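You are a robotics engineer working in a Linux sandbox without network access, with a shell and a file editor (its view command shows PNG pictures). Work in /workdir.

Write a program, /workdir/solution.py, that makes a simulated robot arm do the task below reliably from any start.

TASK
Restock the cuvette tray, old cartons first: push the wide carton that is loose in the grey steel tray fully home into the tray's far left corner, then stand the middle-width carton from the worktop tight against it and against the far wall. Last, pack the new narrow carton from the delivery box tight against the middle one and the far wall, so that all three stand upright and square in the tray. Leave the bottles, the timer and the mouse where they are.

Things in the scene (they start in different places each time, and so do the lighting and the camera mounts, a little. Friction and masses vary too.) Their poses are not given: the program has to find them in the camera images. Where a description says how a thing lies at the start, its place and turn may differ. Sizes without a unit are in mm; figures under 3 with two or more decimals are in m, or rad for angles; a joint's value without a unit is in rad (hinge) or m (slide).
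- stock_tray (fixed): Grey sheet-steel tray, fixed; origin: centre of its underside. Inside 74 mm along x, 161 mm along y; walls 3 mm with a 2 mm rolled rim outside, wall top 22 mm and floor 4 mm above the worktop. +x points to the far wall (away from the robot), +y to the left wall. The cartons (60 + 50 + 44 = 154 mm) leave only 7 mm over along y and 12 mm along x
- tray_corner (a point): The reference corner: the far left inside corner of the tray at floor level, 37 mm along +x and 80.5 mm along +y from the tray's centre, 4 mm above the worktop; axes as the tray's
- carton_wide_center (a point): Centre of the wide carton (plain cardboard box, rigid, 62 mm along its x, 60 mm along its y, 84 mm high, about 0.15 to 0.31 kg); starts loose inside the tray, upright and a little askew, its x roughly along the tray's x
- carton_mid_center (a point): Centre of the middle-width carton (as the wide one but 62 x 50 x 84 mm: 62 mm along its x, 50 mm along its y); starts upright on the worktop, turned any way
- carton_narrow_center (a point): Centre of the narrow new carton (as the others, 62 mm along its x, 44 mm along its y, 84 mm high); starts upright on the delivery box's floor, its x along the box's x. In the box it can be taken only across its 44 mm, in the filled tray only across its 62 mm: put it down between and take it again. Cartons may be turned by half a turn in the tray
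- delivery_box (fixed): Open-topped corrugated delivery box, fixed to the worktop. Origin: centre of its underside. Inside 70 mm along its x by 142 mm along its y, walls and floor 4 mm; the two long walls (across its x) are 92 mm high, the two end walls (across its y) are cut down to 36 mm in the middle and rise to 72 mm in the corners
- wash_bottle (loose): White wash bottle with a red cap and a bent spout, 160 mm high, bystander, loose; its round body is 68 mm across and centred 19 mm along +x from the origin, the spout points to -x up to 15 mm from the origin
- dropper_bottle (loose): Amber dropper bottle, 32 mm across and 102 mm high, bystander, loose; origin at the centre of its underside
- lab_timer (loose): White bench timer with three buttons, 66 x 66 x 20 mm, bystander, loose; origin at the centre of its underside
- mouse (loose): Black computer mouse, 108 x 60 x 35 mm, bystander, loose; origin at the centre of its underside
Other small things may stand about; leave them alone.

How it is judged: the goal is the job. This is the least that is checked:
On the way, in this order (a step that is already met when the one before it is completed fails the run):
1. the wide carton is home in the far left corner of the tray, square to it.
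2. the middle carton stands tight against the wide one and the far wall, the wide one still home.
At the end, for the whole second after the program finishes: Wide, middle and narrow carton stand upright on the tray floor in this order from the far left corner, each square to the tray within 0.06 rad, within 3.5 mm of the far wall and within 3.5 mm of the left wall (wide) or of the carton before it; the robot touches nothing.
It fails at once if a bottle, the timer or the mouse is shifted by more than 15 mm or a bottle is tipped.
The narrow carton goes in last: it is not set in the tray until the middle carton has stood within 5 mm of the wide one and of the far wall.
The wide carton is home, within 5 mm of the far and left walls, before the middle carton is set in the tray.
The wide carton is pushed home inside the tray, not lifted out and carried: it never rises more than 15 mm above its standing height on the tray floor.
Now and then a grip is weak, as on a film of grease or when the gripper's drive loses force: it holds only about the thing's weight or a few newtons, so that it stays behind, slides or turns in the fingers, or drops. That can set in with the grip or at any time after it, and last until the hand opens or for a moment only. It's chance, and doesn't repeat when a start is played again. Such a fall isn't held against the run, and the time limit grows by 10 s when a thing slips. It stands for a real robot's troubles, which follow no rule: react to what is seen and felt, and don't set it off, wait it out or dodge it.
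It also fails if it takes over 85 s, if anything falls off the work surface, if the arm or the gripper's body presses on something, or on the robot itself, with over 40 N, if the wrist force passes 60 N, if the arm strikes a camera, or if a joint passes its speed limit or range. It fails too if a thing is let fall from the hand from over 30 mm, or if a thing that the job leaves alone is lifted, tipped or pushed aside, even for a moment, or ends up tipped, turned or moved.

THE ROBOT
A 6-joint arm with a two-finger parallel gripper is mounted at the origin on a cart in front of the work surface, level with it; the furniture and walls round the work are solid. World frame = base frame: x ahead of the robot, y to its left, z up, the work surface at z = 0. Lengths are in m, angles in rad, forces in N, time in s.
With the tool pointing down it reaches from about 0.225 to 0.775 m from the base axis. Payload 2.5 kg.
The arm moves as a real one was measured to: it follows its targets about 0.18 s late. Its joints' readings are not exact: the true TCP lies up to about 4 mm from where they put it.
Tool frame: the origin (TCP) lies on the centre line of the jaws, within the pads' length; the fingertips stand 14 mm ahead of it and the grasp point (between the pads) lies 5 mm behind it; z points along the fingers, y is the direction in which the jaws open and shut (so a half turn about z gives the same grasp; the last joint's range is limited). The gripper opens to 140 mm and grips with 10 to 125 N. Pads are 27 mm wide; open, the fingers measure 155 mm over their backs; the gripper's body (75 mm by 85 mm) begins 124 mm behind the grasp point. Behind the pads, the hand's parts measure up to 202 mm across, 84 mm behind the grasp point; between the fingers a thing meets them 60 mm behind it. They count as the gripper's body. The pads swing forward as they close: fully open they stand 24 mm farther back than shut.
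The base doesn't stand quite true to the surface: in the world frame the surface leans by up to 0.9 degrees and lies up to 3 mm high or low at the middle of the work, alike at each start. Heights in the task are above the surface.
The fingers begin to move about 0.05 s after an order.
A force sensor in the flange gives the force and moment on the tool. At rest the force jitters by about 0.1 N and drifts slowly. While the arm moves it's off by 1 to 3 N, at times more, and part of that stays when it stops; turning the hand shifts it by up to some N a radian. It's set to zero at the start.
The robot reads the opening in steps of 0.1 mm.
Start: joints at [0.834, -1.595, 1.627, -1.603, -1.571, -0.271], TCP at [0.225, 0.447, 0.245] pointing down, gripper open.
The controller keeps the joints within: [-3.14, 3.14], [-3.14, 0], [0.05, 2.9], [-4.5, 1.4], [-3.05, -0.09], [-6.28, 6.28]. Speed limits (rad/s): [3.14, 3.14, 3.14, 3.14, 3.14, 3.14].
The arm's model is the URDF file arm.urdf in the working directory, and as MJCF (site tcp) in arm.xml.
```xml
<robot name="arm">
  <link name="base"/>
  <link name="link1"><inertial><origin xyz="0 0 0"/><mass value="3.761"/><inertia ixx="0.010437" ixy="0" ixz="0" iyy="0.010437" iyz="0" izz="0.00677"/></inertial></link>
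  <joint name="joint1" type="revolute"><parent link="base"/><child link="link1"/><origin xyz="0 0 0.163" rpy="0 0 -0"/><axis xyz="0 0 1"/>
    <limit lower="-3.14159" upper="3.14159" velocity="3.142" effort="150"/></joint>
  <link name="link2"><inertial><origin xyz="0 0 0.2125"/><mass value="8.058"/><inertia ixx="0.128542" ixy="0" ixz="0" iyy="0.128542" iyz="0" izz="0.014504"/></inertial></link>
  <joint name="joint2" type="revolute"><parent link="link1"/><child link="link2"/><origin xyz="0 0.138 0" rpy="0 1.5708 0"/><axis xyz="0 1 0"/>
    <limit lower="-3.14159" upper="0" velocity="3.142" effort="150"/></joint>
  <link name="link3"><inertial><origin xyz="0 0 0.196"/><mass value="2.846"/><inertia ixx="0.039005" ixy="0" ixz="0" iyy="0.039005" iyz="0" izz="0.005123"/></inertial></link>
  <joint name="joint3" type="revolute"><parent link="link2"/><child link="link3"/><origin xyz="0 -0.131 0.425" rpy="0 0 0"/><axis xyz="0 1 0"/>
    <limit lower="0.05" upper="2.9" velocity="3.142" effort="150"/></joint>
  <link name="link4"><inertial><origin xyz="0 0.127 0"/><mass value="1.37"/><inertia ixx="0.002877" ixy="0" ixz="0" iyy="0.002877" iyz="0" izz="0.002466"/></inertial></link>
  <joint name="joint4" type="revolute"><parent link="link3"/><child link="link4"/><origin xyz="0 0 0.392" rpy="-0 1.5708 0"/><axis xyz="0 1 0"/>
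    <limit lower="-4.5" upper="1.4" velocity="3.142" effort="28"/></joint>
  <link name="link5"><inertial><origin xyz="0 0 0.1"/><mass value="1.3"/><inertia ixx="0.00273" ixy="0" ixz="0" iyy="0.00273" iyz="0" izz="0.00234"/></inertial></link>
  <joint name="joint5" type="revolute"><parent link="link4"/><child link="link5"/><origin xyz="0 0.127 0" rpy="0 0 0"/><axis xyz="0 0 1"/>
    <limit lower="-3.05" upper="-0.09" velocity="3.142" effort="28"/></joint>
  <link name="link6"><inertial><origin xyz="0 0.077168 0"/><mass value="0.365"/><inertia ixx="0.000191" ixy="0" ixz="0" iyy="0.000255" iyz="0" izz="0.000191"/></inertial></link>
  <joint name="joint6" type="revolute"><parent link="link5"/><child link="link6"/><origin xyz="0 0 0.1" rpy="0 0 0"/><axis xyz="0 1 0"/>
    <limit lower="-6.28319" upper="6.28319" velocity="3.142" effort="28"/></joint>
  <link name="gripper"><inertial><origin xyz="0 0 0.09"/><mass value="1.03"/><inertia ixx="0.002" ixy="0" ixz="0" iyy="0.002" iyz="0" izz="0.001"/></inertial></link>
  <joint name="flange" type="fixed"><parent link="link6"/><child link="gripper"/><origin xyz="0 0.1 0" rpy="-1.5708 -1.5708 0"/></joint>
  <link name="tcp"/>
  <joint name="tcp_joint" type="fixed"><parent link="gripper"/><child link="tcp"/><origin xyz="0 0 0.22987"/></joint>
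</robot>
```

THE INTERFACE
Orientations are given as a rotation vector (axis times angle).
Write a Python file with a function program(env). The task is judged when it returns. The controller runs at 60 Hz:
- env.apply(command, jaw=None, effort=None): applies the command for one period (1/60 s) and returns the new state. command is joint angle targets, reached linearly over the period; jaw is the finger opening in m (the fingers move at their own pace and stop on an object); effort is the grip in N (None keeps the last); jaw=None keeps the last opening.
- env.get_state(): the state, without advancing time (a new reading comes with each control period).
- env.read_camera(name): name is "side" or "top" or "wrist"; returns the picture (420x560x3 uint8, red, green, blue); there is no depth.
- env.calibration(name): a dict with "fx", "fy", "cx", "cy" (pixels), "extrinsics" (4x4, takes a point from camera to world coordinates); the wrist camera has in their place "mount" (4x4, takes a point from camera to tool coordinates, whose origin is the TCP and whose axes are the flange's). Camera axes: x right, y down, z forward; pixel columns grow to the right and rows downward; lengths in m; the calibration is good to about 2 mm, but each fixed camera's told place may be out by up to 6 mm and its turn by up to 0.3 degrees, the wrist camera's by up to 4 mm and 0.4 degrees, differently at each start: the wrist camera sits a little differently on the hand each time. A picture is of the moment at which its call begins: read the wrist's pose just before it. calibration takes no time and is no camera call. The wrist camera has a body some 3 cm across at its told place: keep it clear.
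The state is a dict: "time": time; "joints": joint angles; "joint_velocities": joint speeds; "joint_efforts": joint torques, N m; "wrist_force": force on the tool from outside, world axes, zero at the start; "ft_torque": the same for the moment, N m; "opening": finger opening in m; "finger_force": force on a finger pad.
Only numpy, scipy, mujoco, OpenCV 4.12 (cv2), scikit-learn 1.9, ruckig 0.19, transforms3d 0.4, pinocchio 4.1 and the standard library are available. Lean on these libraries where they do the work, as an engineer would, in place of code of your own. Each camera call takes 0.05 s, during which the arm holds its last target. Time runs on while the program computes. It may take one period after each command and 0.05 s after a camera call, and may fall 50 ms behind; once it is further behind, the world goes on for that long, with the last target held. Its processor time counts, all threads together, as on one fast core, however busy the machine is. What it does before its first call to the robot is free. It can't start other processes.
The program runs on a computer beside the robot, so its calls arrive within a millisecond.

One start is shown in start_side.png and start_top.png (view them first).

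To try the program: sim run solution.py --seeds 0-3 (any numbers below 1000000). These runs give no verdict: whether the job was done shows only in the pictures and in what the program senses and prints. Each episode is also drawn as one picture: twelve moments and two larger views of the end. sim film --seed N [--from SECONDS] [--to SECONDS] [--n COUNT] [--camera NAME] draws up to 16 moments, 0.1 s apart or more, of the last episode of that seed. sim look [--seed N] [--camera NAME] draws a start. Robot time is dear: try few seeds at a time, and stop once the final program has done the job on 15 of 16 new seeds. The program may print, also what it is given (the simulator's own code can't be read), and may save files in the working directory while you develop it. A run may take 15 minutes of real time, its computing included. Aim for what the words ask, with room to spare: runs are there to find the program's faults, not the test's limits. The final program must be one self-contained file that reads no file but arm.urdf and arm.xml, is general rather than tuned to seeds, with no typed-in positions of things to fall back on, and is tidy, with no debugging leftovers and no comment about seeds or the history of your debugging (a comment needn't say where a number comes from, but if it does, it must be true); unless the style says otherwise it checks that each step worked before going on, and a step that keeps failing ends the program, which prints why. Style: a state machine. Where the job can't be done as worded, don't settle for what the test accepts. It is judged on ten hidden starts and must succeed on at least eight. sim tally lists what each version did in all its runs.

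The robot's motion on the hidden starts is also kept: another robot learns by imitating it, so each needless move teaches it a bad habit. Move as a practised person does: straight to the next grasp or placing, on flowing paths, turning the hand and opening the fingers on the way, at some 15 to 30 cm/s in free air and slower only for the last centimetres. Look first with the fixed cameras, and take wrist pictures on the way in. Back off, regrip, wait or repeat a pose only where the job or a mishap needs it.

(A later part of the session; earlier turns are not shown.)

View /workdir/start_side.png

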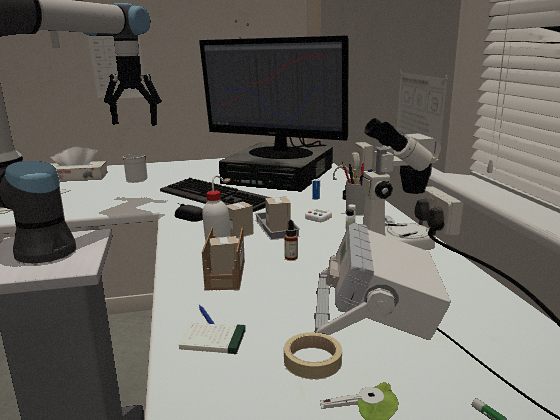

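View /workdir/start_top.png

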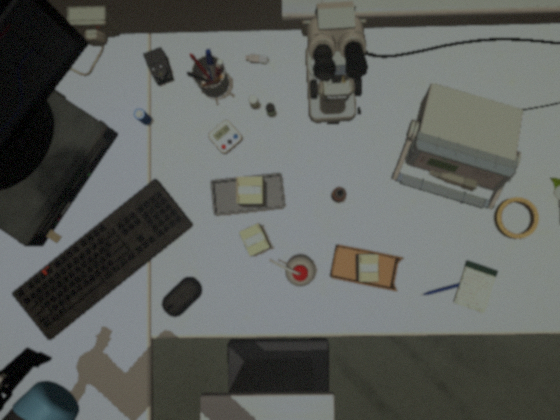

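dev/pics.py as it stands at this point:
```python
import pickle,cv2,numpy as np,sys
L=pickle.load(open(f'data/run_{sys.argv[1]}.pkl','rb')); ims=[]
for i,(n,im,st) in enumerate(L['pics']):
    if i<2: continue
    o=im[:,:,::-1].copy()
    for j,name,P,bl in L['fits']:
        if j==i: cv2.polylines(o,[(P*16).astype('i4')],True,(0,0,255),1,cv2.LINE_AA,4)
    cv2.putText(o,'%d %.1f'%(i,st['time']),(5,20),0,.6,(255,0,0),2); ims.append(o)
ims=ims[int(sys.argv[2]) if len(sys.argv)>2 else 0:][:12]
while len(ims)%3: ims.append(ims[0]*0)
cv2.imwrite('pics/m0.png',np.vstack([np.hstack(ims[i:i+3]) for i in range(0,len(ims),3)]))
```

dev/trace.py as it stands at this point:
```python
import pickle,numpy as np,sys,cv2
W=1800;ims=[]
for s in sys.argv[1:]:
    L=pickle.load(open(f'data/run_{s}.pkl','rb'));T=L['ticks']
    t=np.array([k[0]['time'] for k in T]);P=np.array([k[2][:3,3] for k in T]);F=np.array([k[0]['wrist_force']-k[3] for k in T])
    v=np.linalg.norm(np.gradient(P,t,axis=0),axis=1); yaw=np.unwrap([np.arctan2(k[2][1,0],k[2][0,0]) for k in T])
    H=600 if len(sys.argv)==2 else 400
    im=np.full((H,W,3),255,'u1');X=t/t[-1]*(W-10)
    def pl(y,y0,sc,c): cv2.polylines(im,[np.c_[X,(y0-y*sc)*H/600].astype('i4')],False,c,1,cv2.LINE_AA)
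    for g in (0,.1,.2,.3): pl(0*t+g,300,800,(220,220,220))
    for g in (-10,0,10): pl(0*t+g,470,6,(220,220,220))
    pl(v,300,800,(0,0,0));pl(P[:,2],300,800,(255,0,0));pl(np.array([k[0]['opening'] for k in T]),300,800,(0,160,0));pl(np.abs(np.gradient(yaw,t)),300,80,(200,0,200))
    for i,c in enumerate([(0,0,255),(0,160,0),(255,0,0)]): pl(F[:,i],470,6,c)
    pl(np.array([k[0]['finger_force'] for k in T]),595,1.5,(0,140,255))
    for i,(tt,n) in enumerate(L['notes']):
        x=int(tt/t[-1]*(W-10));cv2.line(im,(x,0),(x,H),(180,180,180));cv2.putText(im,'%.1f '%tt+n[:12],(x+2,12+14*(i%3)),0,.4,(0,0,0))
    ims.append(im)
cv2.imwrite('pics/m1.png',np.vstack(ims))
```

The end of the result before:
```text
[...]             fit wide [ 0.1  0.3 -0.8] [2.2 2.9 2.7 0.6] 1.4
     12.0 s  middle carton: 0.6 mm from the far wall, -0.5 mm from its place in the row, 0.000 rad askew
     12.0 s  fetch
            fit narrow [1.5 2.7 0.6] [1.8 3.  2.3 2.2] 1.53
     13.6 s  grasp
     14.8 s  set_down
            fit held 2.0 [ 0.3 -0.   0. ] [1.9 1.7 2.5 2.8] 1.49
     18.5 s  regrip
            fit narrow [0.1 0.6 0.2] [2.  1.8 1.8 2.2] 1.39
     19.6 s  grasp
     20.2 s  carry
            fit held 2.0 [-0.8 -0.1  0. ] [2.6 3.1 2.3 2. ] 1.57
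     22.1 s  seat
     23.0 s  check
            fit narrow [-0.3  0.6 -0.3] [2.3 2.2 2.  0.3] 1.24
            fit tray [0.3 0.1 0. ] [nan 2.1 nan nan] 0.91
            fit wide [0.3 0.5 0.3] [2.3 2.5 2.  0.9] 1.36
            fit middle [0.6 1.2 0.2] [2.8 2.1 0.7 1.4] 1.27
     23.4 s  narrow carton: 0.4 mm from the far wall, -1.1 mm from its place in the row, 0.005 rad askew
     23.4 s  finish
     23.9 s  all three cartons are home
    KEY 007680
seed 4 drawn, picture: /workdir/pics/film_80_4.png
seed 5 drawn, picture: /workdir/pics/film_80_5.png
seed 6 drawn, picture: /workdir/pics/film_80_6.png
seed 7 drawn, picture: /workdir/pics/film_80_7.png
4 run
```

View /workdir/pics/film_80_5.png

```bash
cd /workdir; python dev/pics.py 5;  python dev/trace.py 4 5 7
```

View /workdir/pics/m0.png

View /workdir/pics/m1.png

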